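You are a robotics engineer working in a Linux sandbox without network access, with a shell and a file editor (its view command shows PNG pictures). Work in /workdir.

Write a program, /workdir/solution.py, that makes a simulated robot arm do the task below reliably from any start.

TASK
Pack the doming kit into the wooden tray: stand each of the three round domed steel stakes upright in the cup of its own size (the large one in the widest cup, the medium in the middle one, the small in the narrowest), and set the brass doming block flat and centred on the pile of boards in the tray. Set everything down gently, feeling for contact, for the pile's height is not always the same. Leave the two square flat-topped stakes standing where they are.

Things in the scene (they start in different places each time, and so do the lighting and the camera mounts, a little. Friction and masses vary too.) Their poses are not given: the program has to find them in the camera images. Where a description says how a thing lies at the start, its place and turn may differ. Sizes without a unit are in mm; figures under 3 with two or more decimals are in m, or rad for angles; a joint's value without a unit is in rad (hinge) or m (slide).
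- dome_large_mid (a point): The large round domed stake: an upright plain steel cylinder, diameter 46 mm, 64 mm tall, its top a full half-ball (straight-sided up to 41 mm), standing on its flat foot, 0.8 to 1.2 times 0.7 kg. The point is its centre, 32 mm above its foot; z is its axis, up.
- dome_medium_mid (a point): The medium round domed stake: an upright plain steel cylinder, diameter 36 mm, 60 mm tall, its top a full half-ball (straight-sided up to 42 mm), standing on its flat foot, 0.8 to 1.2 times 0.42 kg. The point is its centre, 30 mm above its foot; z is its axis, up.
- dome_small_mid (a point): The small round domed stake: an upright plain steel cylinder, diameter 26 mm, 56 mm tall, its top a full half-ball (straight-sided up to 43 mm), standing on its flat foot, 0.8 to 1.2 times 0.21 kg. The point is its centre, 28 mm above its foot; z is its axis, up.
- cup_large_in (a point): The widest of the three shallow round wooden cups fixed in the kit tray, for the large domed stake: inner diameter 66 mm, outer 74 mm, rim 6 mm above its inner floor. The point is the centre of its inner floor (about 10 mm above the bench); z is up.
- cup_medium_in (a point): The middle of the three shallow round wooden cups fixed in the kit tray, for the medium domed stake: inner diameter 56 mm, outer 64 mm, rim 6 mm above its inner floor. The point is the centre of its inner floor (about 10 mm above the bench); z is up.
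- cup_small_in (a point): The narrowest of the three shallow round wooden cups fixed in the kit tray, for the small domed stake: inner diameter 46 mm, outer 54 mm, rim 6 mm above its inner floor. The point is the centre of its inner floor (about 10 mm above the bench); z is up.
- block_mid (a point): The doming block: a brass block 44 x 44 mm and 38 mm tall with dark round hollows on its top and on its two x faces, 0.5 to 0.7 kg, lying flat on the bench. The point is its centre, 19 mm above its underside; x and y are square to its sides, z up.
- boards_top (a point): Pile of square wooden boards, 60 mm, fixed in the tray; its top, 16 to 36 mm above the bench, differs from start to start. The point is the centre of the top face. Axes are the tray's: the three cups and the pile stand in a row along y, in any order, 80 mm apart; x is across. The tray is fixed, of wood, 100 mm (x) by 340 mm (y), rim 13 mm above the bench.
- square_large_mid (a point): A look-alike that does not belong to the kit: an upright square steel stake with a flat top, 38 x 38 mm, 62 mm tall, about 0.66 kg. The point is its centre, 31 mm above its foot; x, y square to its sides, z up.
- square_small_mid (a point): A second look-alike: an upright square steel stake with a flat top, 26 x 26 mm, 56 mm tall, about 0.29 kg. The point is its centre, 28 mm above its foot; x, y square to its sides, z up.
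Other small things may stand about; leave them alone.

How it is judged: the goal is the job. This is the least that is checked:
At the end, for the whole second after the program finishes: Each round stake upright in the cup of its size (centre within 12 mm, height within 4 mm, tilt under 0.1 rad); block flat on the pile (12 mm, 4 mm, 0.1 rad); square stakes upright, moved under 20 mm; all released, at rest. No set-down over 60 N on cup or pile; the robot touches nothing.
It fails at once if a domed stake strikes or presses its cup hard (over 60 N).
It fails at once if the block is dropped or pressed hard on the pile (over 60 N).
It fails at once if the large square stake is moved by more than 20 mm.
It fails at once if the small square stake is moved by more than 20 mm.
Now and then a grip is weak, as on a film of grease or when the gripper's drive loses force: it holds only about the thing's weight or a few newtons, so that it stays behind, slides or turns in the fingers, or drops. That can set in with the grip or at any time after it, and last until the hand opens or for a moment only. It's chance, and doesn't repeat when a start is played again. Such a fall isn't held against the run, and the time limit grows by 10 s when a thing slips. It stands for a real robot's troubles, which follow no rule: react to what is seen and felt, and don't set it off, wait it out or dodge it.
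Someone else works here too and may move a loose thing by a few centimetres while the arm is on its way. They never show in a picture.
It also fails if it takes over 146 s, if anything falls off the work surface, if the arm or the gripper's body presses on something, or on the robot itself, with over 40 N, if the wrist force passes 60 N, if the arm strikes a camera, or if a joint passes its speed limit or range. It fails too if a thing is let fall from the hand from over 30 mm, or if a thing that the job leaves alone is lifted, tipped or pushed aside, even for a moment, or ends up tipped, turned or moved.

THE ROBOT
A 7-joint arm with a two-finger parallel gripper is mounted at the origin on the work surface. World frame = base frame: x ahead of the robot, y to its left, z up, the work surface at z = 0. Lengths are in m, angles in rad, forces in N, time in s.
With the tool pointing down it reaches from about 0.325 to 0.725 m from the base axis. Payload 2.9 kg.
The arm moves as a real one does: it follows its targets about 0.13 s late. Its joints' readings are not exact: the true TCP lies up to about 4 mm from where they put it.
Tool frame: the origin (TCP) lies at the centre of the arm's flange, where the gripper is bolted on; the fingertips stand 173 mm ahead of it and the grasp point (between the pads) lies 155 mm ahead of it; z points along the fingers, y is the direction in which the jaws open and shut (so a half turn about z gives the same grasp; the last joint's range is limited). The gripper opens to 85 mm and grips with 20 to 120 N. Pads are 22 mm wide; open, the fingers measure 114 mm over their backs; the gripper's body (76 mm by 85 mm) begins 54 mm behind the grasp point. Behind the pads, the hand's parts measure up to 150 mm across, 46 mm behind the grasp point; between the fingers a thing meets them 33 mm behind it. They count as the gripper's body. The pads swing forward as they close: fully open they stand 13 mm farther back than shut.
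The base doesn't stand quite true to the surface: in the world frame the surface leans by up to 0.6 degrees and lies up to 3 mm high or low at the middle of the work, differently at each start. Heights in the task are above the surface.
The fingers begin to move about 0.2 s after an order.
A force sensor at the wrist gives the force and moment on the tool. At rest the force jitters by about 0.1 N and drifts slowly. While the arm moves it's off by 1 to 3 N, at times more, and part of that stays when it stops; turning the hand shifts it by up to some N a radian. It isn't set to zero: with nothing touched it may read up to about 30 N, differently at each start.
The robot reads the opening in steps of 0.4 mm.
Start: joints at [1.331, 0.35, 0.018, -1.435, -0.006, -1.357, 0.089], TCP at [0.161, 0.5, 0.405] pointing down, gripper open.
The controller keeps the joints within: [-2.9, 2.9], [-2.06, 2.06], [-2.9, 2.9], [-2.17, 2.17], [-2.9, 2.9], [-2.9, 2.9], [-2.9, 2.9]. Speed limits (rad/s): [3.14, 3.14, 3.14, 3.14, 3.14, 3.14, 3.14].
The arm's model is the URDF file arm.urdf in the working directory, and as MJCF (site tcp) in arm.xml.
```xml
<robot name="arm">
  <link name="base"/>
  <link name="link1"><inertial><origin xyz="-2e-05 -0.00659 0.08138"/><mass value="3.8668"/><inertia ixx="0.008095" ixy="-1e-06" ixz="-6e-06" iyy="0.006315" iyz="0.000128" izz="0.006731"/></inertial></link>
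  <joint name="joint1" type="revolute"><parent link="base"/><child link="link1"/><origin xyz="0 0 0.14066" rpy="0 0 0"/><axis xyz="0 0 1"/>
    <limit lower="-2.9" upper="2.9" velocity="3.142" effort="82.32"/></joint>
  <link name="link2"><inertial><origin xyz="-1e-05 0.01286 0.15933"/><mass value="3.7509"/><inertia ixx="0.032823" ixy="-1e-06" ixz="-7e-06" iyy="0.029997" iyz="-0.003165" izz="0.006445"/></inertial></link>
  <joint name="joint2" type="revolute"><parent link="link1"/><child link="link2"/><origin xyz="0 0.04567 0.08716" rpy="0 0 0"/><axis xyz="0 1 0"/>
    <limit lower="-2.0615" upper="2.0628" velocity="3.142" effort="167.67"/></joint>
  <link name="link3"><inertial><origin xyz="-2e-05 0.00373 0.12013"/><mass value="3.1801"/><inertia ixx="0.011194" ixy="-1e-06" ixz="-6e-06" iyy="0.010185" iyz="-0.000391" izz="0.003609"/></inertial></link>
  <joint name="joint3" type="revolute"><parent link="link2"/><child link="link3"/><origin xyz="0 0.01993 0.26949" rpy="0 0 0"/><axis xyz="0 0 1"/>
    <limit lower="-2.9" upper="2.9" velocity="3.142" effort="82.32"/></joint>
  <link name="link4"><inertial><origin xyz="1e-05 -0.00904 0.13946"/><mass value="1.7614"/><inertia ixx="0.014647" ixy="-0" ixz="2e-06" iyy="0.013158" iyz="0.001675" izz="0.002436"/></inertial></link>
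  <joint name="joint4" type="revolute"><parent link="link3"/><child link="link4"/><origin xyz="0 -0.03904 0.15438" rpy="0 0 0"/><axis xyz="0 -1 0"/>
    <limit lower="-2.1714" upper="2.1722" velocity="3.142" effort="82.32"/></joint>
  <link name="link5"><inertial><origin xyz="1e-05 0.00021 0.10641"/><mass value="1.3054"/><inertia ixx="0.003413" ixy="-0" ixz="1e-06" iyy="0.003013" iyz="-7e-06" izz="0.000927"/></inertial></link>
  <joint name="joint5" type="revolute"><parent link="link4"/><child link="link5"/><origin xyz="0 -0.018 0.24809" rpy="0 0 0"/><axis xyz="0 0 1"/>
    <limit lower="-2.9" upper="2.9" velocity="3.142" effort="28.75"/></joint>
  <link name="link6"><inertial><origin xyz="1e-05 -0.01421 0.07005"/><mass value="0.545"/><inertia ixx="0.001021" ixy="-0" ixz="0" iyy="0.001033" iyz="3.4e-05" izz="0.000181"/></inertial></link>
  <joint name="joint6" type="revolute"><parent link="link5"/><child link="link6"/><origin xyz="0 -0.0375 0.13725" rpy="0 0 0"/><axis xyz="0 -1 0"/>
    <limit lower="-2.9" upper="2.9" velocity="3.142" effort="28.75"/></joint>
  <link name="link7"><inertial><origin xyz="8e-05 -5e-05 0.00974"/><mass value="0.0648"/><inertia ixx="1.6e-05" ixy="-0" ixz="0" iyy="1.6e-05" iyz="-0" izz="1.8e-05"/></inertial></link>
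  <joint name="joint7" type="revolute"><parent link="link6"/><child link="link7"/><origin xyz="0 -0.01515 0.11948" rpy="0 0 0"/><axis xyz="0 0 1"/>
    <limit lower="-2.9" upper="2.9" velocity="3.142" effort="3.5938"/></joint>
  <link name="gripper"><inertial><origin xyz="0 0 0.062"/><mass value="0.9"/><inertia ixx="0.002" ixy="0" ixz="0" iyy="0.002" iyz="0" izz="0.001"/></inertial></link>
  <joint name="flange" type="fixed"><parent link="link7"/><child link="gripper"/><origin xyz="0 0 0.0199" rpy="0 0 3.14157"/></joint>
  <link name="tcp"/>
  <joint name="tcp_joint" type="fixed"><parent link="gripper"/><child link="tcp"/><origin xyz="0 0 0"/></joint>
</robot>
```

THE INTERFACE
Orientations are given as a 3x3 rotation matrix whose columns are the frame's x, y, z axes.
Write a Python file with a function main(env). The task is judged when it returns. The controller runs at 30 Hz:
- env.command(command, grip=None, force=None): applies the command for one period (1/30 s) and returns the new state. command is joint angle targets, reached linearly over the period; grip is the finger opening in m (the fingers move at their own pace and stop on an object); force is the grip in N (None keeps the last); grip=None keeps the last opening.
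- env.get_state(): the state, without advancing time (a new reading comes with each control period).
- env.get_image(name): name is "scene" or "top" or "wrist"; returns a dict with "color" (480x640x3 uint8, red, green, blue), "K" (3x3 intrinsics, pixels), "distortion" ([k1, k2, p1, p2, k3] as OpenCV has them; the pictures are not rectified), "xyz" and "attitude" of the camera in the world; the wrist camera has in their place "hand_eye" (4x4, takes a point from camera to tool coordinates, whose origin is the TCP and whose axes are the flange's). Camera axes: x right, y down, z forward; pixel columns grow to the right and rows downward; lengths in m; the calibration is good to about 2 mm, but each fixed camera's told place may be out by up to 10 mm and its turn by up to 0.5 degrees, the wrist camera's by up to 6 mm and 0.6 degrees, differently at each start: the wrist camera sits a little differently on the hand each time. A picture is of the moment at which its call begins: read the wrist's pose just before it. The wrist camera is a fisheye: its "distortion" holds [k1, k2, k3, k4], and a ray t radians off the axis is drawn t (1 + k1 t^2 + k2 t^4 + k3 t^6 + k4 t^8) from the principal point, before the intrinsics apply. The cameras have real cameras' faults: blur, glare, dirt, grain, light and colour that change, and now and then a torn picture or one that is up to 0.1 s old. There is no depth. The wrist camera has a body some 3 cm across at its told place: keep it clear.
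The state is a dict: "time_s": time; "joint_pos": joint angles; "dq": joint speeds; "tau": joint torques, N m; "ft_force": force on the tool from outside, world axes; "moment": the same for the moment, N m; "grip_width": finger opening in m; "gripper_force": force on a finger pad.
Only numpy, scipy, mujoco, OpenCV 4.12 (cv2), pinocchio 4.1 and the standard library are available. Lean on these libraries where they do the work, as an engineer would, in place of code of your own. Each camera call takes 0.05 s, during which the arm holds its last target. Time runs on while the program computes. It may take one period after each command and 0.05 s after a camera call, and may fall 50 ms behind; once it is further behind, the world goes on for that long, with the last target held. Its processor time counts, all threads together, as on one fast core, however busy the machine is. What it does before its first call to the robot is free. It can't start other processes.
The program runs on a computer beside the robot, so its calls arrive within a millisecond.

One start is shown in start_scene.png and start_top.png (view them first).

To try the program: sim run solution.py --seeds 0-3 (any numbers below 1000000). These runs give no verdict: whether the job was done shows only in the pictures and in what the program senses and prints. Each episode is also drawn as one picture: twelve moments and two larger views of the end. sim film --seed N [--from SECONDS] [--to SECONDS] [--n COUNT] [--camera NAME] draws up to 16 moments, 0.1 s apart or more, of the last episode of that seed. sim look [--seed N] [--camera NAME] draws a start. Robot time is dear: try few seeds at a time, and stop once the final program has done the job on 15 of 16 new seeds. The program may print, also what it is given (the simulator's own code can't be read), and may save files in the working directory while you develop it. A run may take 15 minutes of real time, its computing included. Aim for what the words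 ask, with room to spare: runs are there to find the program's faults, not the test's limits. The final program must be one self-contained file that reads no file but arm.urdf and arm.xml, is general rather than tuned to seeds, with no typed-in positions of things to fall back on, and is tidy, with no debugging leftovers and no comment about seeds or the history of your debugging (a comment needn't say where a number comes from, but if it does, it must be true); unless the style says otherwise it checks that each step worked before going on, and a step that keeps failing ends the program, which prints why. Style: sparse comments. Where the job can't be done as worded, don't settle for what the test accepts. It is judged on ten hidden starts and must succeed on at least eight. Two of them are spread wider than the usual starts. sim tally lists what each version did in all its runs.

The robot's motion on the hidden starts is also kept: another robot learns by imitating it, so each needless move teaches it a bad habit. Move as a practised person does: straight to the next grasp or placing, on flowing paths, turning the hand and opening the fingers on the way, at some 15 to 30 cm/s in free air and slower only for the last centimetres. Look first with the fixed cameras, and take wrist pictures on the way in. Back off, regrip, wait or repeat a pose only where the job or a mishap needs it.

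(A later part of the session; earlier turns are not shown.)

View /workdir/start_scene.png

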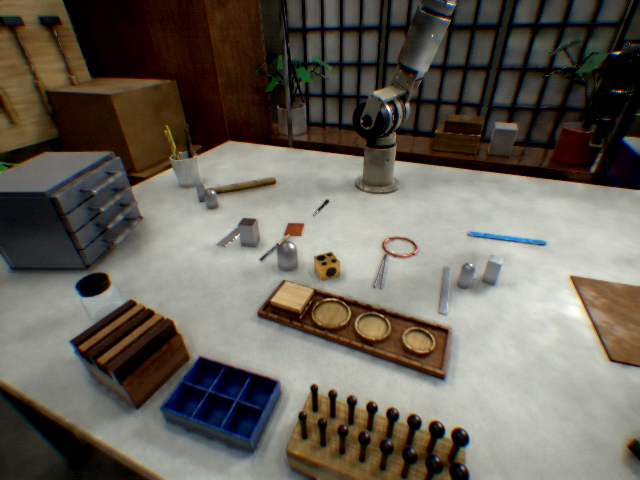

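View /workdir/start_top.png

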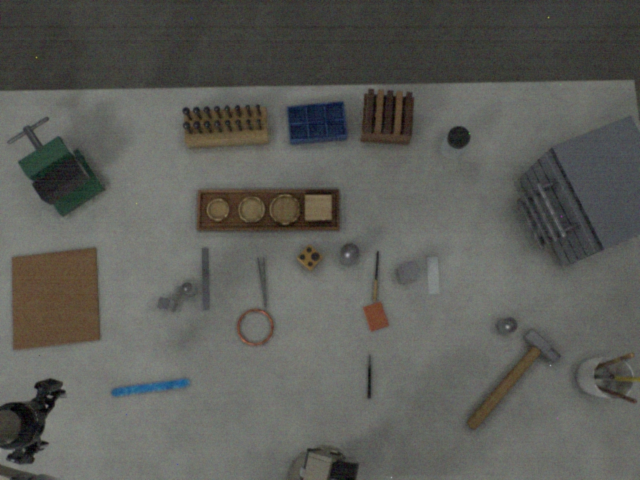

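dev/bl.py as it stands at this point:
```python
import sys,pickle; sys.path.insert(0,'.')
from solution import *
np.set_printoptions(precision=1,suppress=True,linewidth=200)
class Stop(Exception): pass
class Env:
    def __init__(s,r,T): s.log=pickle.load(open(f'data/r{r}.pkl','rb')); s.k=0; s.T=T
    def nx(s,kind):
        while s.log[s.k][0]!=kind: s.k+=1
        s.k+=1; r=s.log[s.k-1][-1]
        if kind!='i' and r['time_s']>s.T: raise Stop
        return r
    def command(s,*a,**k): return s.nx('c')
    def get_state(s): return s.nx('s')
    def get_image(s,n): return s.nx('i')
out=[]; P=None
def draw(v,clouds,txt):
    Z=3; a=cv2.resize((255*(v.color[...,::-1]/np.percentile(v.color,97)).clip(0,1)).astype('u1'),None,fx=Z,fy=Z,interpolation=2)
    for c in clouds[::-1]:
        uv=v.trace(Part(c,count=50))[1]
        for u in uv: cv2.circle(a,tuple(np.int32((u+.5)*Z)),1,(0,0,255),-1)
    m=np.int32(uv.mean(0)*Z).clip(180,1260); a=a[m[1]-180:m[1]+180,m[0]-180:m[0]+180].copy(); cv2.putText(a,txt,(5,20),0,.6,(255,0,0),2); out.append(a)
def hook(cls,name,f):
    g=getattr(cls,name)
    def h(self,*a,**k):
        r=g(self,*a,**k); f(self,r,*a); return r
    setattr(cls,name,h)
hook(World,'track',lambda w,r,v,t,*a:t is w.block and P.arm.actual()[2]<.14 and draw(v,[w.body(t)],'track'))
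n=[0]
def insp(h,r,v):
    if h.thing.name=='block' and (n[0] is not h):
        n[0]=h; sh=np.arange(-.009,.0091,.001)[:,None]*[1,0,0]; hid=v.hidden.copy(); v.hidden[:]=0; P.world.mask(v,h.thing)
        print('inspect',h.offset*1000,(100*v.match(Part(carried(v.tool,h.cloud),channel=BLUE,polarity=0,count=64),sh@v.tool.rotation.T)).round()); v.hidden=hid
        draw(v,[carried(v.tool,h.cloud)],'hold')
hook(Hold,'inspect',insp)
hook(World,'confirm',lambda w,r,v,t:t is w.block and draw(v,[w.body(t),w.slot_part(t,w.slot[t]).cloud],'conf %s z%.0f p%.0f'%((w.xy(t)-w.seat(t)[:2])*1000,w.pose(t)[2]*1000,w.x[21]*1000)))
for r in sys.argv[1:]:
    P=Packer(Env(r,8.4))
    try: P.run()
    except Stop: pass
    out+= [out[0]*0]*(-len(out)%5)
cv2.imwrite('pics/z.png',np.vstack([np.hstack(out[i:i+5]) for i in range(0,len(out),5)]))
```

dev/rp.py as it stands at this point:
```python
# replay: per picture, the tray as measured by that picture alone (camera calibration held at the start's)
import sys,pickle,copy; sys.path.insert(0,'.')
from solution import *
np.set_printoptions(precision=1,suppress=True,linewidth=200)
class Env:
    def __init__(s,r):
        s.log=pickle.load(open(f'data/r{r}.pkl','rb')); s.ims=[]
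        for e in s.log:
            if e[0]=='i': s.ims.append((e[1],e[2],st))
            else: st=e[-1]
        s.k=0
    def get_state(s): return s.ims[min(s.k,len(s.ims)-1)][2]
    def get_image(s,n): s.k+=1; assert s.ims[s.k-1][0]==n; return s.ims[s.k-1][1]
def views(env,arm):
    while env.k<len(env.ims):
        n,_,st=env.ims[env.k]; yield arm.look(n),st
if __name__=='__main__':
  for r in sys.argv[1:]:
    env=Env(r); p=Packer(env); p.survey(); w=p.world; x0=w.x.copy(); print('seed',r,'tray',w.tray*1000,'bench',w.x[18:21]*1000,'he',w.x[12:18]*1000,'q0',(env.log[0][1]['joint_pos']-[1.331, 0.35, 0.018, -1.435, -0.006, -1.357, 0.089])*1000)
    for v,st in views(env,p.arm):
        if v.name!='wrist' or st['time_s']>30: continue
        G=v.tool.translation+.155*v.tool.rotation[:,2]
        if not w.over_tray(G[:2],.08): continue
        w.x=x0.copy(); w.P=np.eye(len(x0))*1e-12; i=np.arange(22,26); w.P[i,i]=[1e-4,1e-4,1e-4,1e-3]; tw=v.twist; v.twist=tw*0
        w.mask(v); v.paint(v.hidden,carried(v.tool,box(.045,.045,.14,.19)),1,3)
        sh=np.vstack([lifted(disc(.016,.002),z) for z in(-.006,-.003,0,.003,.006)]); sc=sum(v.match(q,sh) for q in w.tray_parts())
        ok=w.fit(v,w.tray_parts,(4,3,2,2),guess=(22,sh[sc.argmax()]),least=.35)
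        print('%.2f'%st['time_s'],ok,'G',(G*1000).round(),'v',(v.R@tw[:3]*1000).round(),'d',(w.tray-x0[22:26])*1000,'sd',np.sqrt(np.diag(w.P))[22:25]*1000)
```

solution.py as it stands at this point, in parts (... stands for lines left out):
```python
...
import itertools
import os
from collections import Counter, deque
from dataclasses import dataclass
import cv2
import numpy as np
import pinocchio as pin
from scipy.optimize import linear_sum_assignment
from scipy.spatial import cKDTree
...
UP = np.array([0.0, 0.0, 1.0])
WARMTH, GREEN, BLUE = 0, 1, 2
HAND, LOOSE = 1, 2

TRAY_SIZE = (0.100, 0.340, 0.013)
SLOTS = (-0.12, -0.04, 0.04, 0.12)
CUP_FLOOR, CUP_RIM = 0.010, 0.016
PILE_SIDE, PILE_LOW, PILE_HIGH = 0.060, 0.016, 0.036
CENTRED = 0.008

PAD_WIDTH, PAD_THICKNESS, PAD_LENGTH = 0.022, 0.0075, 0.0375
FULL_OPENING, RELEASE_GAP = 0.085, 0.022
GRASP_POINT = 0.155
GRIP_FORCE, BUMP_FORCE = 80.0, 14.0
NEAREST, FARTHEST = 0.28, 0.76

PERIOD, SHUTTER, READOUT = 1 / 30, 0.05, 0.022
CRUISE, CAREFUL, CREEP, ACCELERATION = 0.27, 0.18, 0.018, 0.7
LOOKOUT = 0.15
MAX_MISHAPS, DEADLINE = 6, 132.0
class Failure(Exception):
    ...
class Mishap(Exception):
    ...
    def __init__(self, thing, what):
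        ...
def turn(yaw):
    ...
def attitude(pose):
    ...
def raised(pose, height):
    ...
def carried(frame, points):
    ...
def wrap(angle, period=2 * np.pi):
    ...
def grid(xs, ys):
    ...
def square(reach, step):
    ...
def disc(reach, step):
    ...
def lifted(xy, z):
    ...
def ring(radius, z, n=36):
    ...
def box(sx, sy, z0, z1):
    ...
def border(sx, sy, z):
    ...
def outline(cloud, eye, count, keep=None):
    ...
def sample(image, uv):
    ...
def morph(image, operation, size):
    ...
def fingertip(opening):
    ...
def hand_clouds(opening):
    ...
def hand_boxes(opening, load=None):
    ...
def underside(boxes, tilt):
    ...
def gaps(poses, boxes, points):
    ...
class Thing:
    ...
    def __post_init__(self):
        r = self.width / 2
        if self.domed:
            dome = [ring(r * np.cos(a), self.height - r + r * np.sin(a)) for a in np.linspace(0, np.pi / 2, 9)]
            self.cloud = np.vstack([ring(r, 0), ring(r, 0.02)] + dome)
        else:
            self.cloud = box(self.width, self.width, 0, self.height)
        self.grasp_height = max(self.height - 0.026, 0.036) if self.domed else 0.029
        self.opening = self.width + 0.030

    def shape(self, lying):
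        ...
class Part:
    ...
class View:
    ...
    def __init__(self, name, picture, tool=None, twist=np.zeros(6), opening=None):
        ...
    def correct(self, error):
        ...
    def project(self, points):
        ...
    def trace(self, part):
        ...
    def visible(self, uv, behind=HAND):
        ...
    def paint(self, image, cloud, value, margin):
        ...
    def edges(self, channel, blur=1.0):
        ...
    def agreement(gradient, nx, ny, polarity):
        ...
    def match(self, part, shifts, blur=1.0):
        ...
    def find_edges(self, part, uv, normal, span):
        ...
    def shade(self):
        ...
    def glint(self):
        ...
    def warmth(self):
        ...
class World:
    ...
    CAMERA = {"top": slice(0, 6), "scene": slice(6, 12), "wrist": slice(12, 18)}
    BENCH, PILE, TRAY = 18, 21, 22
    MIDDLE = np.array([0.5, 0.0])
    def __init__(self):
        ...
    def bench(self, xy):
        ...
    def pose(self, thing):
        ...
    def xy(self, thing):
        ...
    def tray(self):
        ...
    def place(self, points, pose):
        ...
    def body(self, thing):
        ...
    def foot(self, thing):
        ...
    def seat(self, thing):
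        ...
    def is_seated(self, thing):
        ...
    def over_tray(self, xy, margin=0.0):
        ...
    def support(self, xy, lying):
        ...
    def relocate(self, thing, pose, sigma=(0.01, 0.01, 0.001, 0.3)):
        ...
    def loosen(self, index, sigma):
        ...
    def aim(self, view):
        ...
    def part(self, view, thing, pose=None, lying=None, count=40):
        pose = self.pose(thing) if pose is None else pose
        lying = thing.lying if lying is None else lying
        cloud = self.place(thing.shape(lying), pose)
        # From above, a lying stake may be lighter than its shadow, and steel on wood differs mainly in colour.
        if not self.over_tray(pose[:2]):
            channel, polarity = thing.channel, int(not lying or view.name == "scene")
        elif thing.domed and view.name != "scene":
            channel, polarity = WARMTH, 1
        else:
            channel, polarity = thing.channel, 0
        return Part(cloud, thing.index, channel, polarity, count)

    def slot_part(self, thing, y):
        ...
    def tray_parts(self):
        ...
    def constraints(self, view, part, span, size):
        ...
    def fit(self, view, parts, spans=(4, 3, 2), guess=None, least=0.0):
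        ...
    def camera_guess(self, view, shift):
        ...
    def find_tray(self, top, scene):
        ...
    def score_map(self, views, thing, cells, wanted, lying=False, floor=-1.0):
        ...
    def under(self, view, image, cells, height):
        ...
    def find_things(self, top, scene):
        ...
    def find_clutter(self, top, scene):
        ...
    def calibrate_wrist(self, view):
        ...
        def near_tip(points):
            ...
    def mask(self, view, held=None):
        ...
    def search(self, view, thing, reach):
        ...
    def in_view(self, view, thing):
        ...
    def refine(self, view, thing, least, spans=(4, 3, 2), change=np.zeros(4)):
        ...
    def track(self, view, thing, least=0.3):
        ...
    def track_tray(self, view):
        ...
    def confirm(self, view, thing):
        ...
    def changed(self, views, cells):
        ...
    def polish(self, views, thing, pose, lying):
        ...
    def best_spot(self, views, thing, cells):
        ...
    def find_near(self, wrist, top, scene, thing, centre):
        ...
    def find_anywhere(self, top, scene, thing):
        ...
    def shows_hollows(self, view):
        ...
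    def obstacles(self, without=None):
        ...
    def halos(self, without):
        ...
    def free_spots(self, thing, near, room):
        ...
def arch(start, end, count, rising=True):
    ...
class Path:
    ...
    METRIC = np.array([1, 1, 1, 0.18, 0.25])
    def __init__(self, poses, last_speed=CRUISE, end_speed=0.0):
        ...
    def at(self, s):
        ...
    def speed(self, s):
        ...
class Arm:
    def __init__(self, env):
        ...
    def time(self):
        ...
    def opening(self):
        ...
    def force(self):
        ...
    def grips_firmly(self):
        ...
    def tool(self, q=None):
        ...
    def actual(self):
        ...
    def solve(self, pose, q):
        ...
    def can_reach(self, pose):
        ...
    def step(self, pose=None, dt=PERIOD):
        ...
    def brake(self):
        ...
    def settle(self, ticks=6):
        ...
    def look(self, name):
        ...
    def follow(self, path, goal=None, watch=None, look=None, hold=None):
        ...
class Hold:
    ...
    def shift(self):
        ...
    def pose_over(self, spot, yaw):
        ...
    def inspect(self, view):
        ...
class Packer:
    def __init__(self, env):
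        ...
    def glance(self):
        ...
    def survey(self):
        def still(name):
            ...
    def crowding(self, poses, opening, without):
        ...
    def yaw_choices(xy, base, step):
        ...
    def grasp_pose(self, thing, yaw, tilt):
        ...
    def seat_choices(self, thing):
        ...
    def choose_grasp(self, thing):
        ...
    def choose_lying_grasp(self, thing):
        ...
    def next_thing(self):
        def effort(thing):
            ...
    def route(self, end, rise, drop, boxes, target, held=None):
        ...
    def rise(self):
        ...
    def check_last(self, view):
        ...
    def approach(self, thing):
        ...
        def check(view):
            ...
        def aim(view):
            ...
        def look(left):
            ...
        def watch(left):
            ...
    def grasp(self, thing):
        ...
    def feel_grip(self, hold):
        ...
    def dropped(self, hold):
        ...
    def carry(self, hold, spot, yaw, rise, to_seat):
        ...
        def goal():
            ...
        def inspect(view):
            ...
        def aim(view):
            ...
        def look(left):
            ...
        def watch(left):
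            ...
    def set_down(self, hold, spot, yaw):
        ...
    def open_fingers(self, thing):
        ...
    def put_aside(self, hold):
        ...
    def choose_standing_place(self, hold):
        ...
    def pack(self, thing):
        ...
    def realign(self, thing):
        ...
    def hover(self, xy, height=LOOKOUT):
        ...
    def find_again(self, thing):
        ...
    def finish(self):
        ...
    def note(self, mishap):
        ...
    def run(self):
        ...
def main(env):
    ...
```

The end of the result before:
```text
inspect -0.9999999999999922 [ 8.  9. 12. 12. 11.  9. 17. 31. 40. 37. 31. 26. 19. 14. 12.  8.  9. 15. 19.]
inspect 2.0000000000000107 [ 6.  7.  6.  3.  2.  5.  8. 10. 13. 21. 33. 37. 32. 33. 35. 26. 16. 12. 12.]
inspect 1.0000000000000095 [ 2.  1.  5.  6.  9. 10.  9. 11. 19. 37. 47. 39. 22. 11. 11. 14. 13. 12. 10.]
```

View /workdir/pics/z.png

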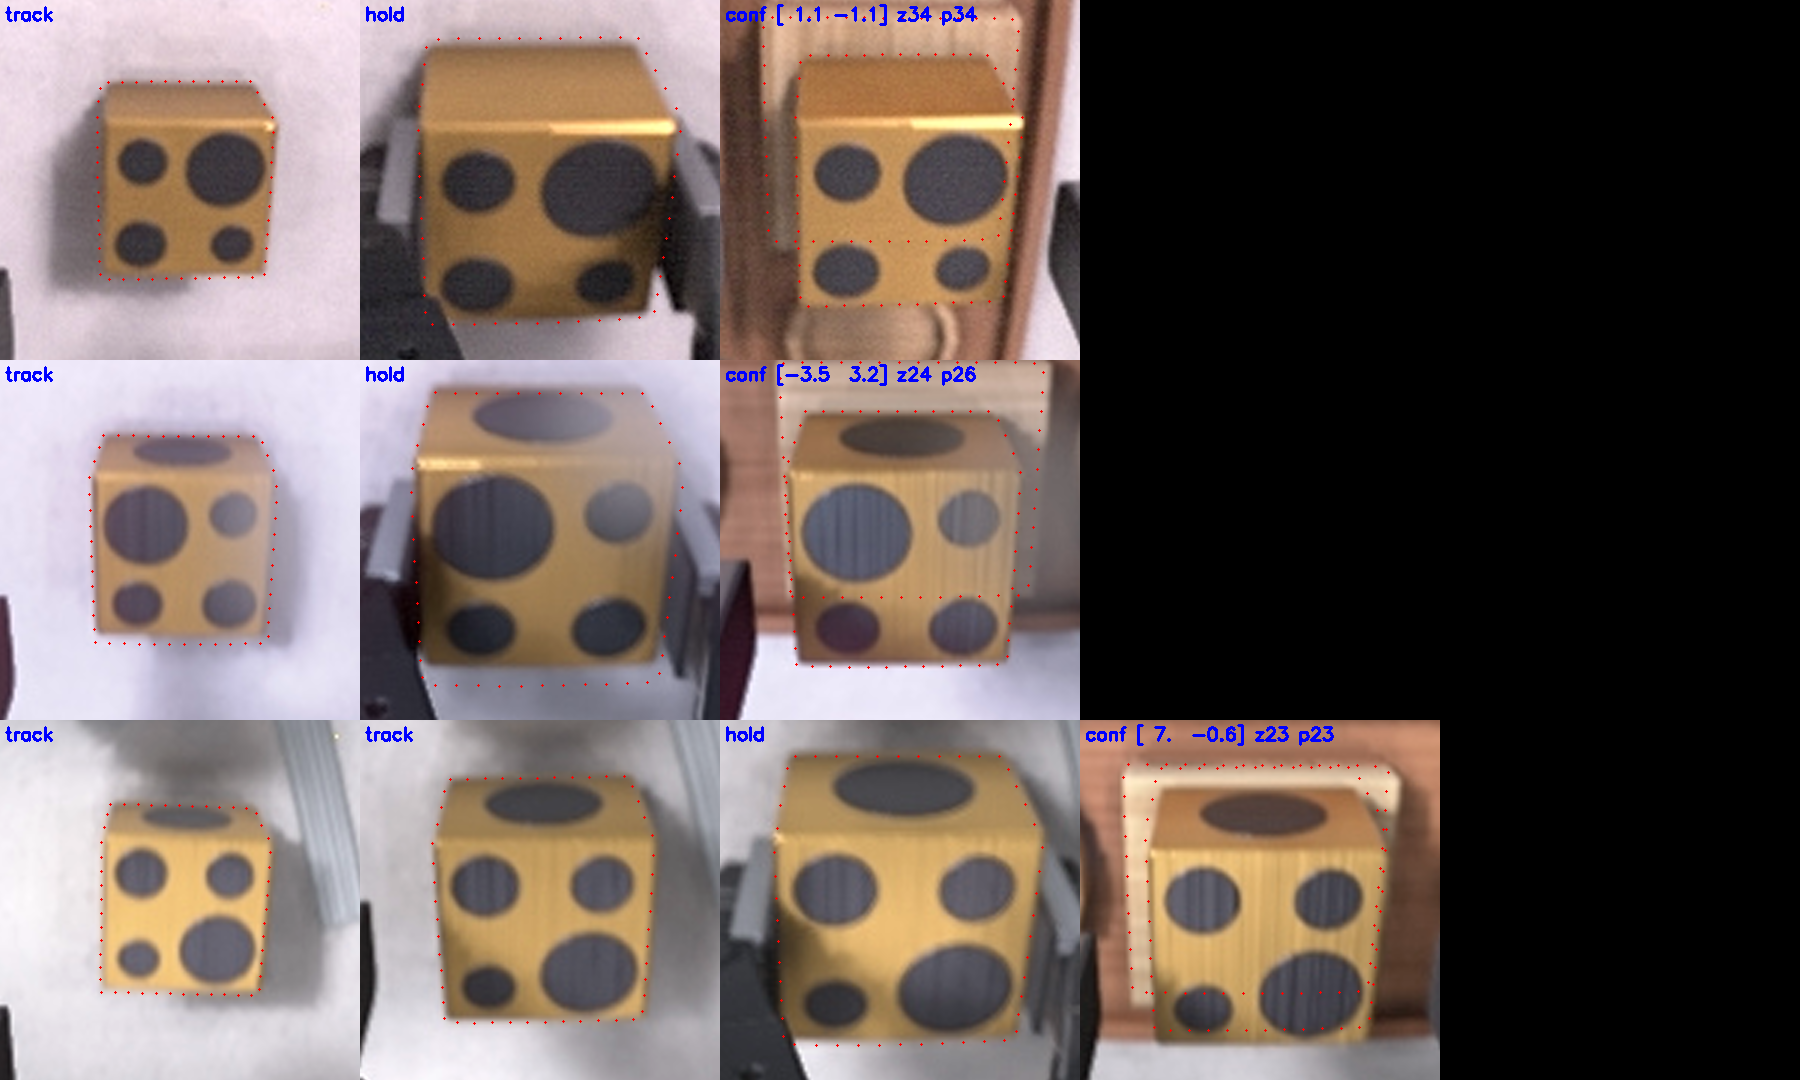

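```bash
cd /workdir && python - <<'E'
s=open('solution.py').read()
def rep(a,b):
    global s
    assert s.count(a)==1,a
    s=s.replace(a,b)
rep('''            self.cloud = box(self.width, self.width, 0, self.height)
''','''            self.cloud = np.vstack([box(self.width - 2 * x, self.width - 2 * y, z, self.height - z)
                                    for x, y, z in BEVEL * (1 - np.eye(3))])
''')
rep("CENTRED = 0.008\n","CENTRED, BEVEL = 0.008, 0.001\n")
rep('''            channel, polarity = thing.channel, 0
''','''            channel, polarity = thing.channel, int(thing is self.block and view.name != "scene")
''')
open('solution.py','w').write(s)
E
for b in 0.0005 0.001 0.0015 0.002; do echo $b; sed "s/^for r in sys.argv/import solution; solution.BEVEL=$b\nhook(World,'confirm',lambda w,r,v,t:print('conf',r,(w.xy(t)-w.seat(t)[:2])*1000))\nfor r in sys.argv/" dev/bl.py > dev/bl2.py; OMP_NUM_THREADS=1 python dev/bl2.py 14 15 16; done
```

```text
0.0005
inspect -0.9999999999999922 [ 7.  8. 11. 12. 10.  9. 16. 31. 45. 42. 31. 21. 17. 14. 11.  7. 10. 16. 19.]
conf True [ 4.3 -0.3]
inspect 2.0000000000000107 [ 8.  8.  6.  3.  1.  4.  8. 10. 14. 21. 33. 41. 38. 37. 34. 24. 16. 12. 12.]
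conf True [-3.4  3.2]
inspect 1.0000000000000095 [ 2.  1.  4.  5.  7.  9.  9. 12. 21. 38. 48. 40. 24. 11. 10. 12. 12. 11. 10.]
0.001
inspect -0.4999999999999918 [ 6.  8. 10. 12. 12. 11. 15. 32. 48. 46. 30. 20. 16. 15. 11.  7. 10. 15. 18.]
conf True [ 4.4 -0. ]
inspect 2.0000000000000107 [ 9.  7.  5.  2.  0.  4.  7. 10. 13. 21. 35. 46. 44. 39. 30. 21. 14. 12. 11.]
conf True [-3.2  3.2]
inspect 0.5000000000000091 [ 1.  1.  3.  6.  8.  9. 10. 15. 26. 45. 47. 33. 15. 11. 12. 11. 11.  9.  9.]
0.0015
inspect -0.4999999999999918 [ 5.  7.  9. 11. 13. 11. 14. 34. 50. 47. 29. 17. 16. 15. 10.  8. 10. 15. 18.]
conf True [4.6 0.1]
inspect 2.0000000000000107 [ 8.  7.  5.  2.  1.  4.  6.  9. 13. 22. 42. 55. 49. 36. 24. 19. 14. 12. 11.]
conf True [-2.9  3.1]
inspect 0.5000000000000091 [ 1.  1.  3.  7.  8. 10. 11. 19. 30. 48. 47. 29. 13. 11. 12. 11. 11.  9.  8.]
0.002
inspect -0.4999999999999918 [ 6.  7.  9. 12. 14. 11. 15. 38. 53. 48. 29. 16. 17. 15. 10.  7.  9. 14. 16.]
conf True [4.7 0.3]
inspect 2.0000000000000107 [ 7.  6.  5.  1.  1.  3.  5.  8. 11. 25. 48. 60. 48. 30. 22. 19. 15. 11. 11.]
conf True [-2.8  3.1]
inspect 1.50000000000001 [ 2.  1.  1.  2.  5.  7. 11. 17. 25. 34. 42. 40. 27. 14. 11. 11. 11. 12.  9.]
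```

```bash
cd /workdir && cat > dev/bl3.py <<'E'
import sys,pickle,copy; sys.path.insert(0,'dev')
from rp import *
import solution
# pictures of the seated block: start from the tray as tracked, block assumed at its seat, and see what confirm reads
cases=[]
for r,t0 in ((14,7.2),(15,7.3),(16,8),(17,51),(7,0),(8,0),(9,0)):
    env=Env(r); p=Packer(env); p.survey(); w=p.world; held=False; placed=False; n=0
    for v,st in views(env,p.arm):
        if v.name!='wrist': continue
        G=v.tool.translation+.155*v.tool.rotation[:,2]; w.mask(v)
        if not w.over_tray(G[:2],.03): continue
        if st['gripper_force']>20:
            v.paint(v.hidden,carried(v.tool,box(.045,.045,.14,.19)),1,3); w.track_tray(v)
            if abs(st['grip_width']-.0426)<.0006: placed=True
        elif placed and n<3:
            w.relocate(w.block,np.r_[w.seat(w.block)[:2],w.x[21],w.tray[3]],(.003,.003,.001,.1))
            if w.in_view(v,w.block): cases.append((r,st['time_s'],copy.deepcopy(w),v)); n+=1
part0=World.part
out=[]
for r,t,w0,v in cases:
    o='%d %.1f'%(r,t)
    for b,ch,pol in ((1e-6,BLUE,0),(.0015,BLUE,0),(.0015,BLUE,1),(.0015,WARMTH,-1),(.0015,WARMTH,0)):
        solution.BEVEL=b; w=copy.deepcopy(w0); w.block.__post_init__(); v.hidden[:]=0; w.mask(v)
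        def part(s,*a,**k):
            q=part0(s,*a,**k); q.channel=ch; q.polarity=pol; return q
        World.part=part; sc=w.search(v,w.block,.009)[0]; ok=w.confirm(v,w.block)
        o+=' | %d %.2f %s'%(ok,sc,(w.xy(w.block)-w.seat(w.block)[:2])*1000)
        if (ch,pol)==(WARMTH,-1):
            Z=3; 
            for im in (255*(v.color[...,::-1]/np.percentile(v.color,97)).clip(0,1),np.dstack([400*v.warmth()]*3)):
              a=cv2.resize(im.clip(0,255).astype('u1'),None,fx=Z,fy=Z,interpolation=2)
              for c in (w.slot_part(w.block,w.slot[w.block]).cloud,w.body(w.block)):
                uv=v.trace(Part(c,count=50))[1]
                for u in uv: cv2.circle(a,tuple(np.int32((u+.5)*Z)),1,(0,0,255),-1)
              m=np.int32(uv.mean(0)*Z).clip(150,1290); out.append(a[m[1]-150:m[1]+150,m[0]-150:m[0]+150])
    print(o)
out+= [out[0]*0]*(-len(out)%6)
cv2.imwrite('pics/z.png',np.vstack([np.hstack(out[i:i+6]) for i in range(0,len(out),6)]))
E
OMP_NUM_THREADS=1 python dev/bl3.py
```

View /workdir/pics/z.png

```text
14 7.4 | 0 0.37 [0. 0.] | 0 0.38 [0. 0.] | 1 0.29 [ 1.4 -0.6] | 1 0.40 [ 0.7 -1. ] | 1 0.41 [ 0.7 -1. ]
14 8.0 | 0 0.45 [0. 0.] | 1 0.41 [ 1.5 -0.6] | 1 0.30 [6.  0.1] | 1 0.33 [-0. -1.] | 1 0.35 [-0. -1.]
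14 10.8 | 1 0.47 [ 0.9 -1.6] | 1 0.49 [ 0.7 -1. ] | 1 0.43 [ 0.7 -1. ] | 1 0.44 [ 0.3 -1.7] | 1 0.44 [ 0.3 -1.7]
15 7.5 | 1 0.47 [-3.1  3.2] | 1 0.56 [-2.6  3.1] | 1 0.53 [-2.6  3. ] | 1 0.54 [-2.7  2.8] | 1 0.54 [-2.7  2.8]
15 16.0 | 1 0.53 [-3.1  2.3] | 1 0.42 [-2.5  3.6] | 0 0.32 [0. 0.] | 1 0.42 [-3.4  3.2] | 1 0.43 [-3.4  3.2]
15 20.2 | 1 0.54 [-0.5  3.5] | 1 0.52 [-0.4  3.8] | 1 0.29 [-0.3  3.8] | 0 0.24 [0. 0.] | 1 0.30 [-3.3  3.5]
16 8.2 | 1 0.57 [ 2.5 -0.5] | 1 0.58 [ 3.  -0.5] | 1 0.52 [ 3.  -0.5] | 1 0.48 [ 2.8 -0.7] | 1 0.48 [ 2.8 -0.7]
16 11.8 | 1 0.26 [6.9 2. ] | 1 0.28 [6.8 1.8] | 0 0.19 [0. 0.] | 1 0.36 [6.  1.5] | 1 0.39 [6.1 1.4]
16 12.2 | 0 0.25 [0. 0.] | 1 0.27 [6.8 1.7] | 0 0.18 [0. 0.] | 1 0.35 [6.2 1.5] | 1 0.37 [6.3 1.4]
17 51.5 | 1 0.45 [-0.   2.7] | 1 0.41 [0.2 3.1] | 1 0.32 [0.2 3.1] | 1 0.32 [1.5 2.3] | 1 0.34 [1.6 2.4]
8 27.1 | 1 0.40 [-0.2  3.5] | 1 0.47 [-0.1  3.8] | 1 0.35 [-0.1  3.8] | 1 0.33 [0.6 1.7] | 1 0.33 [0.6 1.8]
9 22.6 | 1 0.38 [6.5 2.6] | 1 0.40 [0.9 1.8] | 1 0.39 [6.6 2.5] | 1 0.33 [2.1 1.2] | 1 0.34 [2.1 1.1]
9 29.8 | 1 0.45 [1.1 1.2] | 1 0.47 [1.  1.8] | 1 0.46 [1.  1.8] | 1 0.36 [1.7 1.3] | 1 0.37 [1.7 1.3]
```

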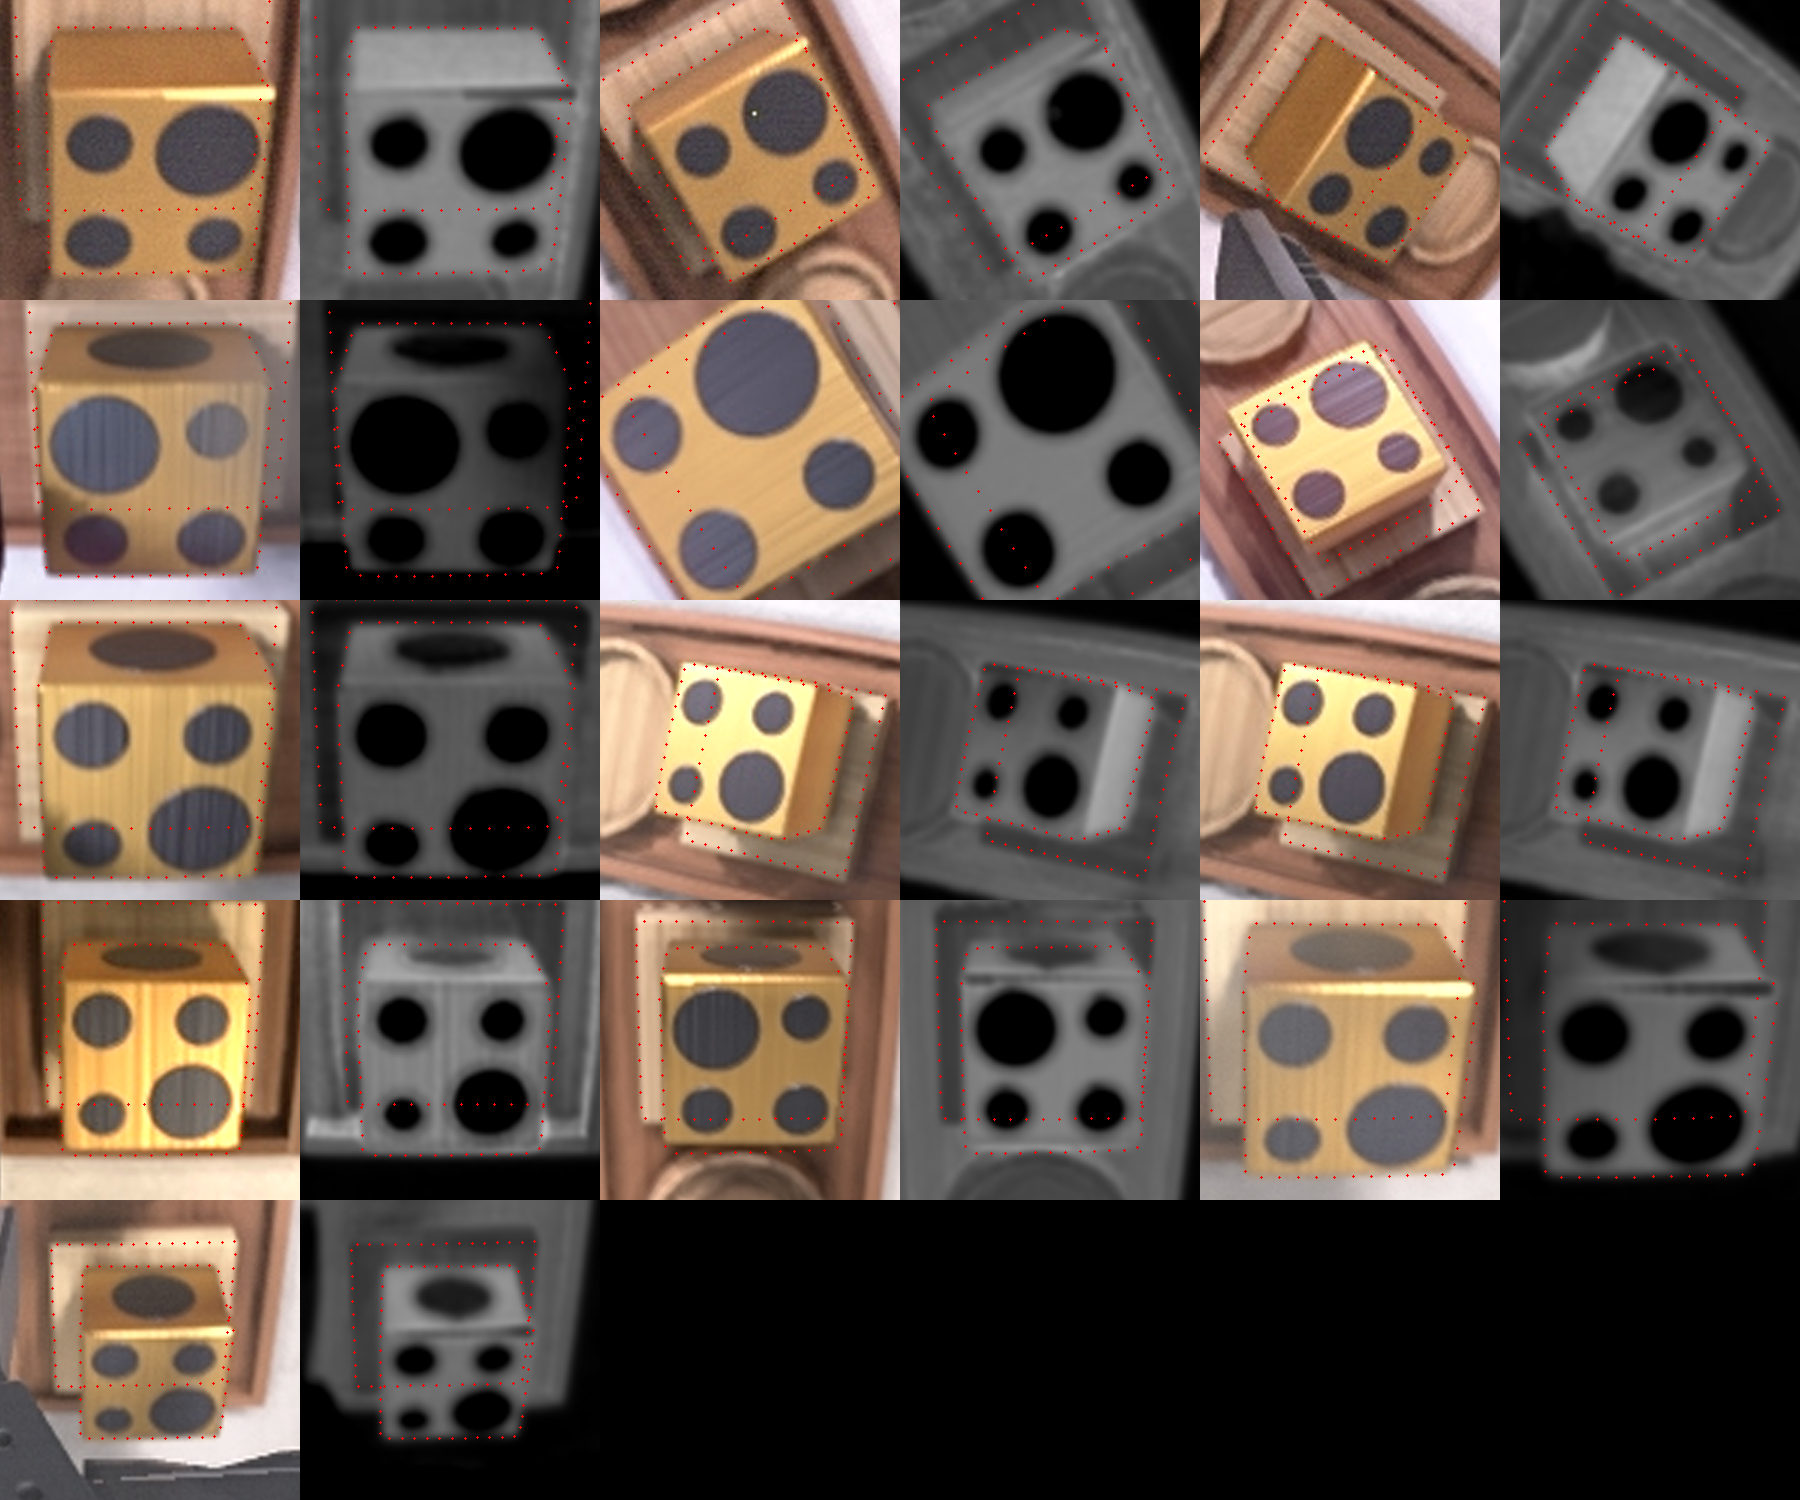

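```bash
cd /workdir && python - <<'E'
s=open('solution.py').read()
def rep(a,b):
    global s
    assert s.count(a)==1,a
    s=s.replace(a,b)
rep("CENTRED, BEVEL = 0.008, 0.001\n","CENTRED, BEVEL = 0.008, 0.0015\n")
rep('''        elif thing.domed and view.name != "scene":
            channel, polarity = WARMTH, 1
        else:
            channel, polarity = thing.channel, int(thing is self.block and view.name != "scene")
''','''        elif view.name != "scene":
            channel, polarity = WARMTH, int(thing.domed)
        else:
            channel, polarity = thing.channel, 0
''')
rep("and steel on wood differs","and metal on wood differs")
open('solution.py','w').write(s)
E
sed -i "s/st\['time_s'\]>30/st['time_s']>16/" dev/rp.py; OMP_NUM_THREADS=1 python dev/rp.py 16 15 | cut -c1-220
sed "s/^for r in sys.argv/import solution; solution.BEVEL=1e-6\nhook(World,'track_tray',lambda w,r,v:print('tray',r,w.tray*1000,'seat',w.seat(w.block)*1000,'he',w.x[12:18]*1000))\nfor r in sys.argv/" dev/bl.py > dev/bl2.py; OMP_NUM_THREADS=1 python dev/bl2.py 16 15
```

```text
seed 16 tray [669.4  -4.4   0.1 -44.2] bench [-1.4 -4.  -2.6] he [ 0.  -4.3  1.6  2.3  0.2  0.6] q0 [-2.5 -0.2  4.3  0.2 -0.1  0.1  1.5]
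5.92 True G [578. 134. 153.] v [ 181. -177.  -53.] d [-0.5 -0.8  1.8 -3.4] sd [0.8 0.8 1. ]
6.21 True G [630.  78. 132.] v [ 178. -190. -101.] d [-0.5  0.2  2.2 -4. ] sd [0.8 0.8 0.9]
6.49 True G [666.  38.  90.] v [  53.  -49. -181.] d [ 2.  -2.2 -5.1 -2.7] sd [0.8 0.8 0.8]
8.18 True G [672.  36.  71.] v [ 12.  -0. 198.] d [-0.6  1.   2.3 -4.6] sd [0.8 0.8 0.8]
8.89 True G [548. -11. 120.] v [-204.  -75.  -69.] d [-1.6  0.4  2.3 -0.8] sd [0.8 0.8 0.8]
10.79 True G [547. -41.  98.] v [ 204. -138.   86.] d [ 0.8  0.2  2.8 -7. ] sd [0.8 0.8 0.8]
11.81 True G [611. -89. 149.] v [ 1. 11.  4.] d [ 0.2  1.3  1.8 -4.2] sd [0.8 0.8 0.9]
12.22 True G [611. -87. 150.] v [ 0. -0.  2.] d [ 0.1  1.2  1.9 -4.1] sd [0.8 0.8 0.9]
12.88 True G [604. -88. 147.] v [-91. -18. -55.] d [-0.   1.1  1.8 -4.6] sd [0.8 0.8 0.9]
13.16 True G [566. -88. 120.] v [ -93.  -36. -183.] d [-0.1  0.5  1.2 -8.3] sd [0.8 0.8 0.9]
13.44 True G [555. -88.  72.] v [  -6.   -3. -157.] d [ 0.2  0.7  1.4 -6.8] sd [0.8 0.8 0.8]
seed 15 tray [ 672.5   25.9   -0.1 -137.5] bench [-1.2 -2.9  5.4] he [ 4.2 -0.6  3.2  1.   2.   0.4] q0 [-3.8 -0.2  4.3  0.2 -0.2  1.4  1.6]
5.58 True G [586. 111. 130.] v [ 142. -227.  -17.] d [ 0.9  0.9 -4.  -3.4] sd [0.8 0.8 0.9]
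5.86 True G [626.  44. 119.] v [ 143. -219.  -55.] d [ 1.2  2.3 -3.4 -2.3] sd [0.8 0.8 0.8]
6.14 True G [658. -11.  96.] v [  54.  -91. -119.] d [ 1.6  2.8 -2.1 -0.4] sd [0.8 0.8 0.8]
7.53 True G [661. -12.  75.] v [ 12.   6. 191.] d [ 1.6  2.6 -2.  -0.2] sd [0.8 0.8 0.8]
11.47 True G [556. -47. 149.] v [1. 0. 5.] d [ 0.8  2.2 -2.5 -2.1] sd [0.8 0.9 0.9]
11.92 True G [556. -47. 150.] v [-1. -2. -1.] d [ 0.7  2.3 -2.6 -2.1] sd [0.8 0.9 0.9]
12.20 True G [555. -48. 138.] v [ -23.    3. -157.] d [ 0.8  2.1 -3.2 -0.3] sd [0.8 0.8 0.9]
13.38 True G [550. -47.  34.] v [-4. -0.  3.] d [ 1.9  2.  -3.2 -2.4] sd [0.8 0.8 0.8]
13.70 False G [543. -47.  48.] v [ 32.  -1. 185.] d [0. 0. 0. 0.] sd [10. 10. 10.]
13.98 True G [575. -56.  91.] v [211. -71. 100.] d [  2.5   2.2  -2.3 -10.3] sd [0.8 0.8 0.8]
14.27 True G [638. -82.  90.] v [148. -72. -73.] d [ 2.2  2.6 -2.9 -6.4] sd [0.8 0.8 0.8]
inspect 1.0000000000000095 [ 2.  1.  5.  6.  9. 10.  9. 10. 19. 37. 47. 39. 22. 11. 11. 13. 13. 12. 10.]
tray True [669.7  -5.3   0.6 -44.8] seat [671.5  34.7  21.4] he [ 0.2 -4.4  1.6  1.1 -2.  -1.7]
tray True [670.   -4.9   0.7 -45. ] seat [671.8  35.1  21.8] he [ 0.3 -4.3  1.6  1.7 -2.4 -2. ]
tray True [672.   -2.9   0.6 -44.5] seat [673.8  37.   21.5] he [ 0.3 -4.2  1.5  2.4 -2.1 -2.1]
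inspect 2.0000000000000107 [ 6.  7.  6.  3.  2.  5.  8. 10. 13. 21. 33. 37. 32. 33. 35. 27. 16. 12. 12.]
tray True [ 673.6   27.4   -1.6 -137.6] seat [668.1 -12.2  21.4] he [ 4.  -0.1  3.   4.6  3.1 -0.6]
tray True [ 673.9   28.1   -1.6 -137.5] seat [668.4 -11.6  21.4] he [ 3.9  0.1  2.9  6.2  3.8 -0.6]
tray True [ 674.6   28.    -1.5 -137.3] seat [669.1 -11.6  21.6] he [ 3.8  0.2  2.9  7.1  4.4 -0.4]
```

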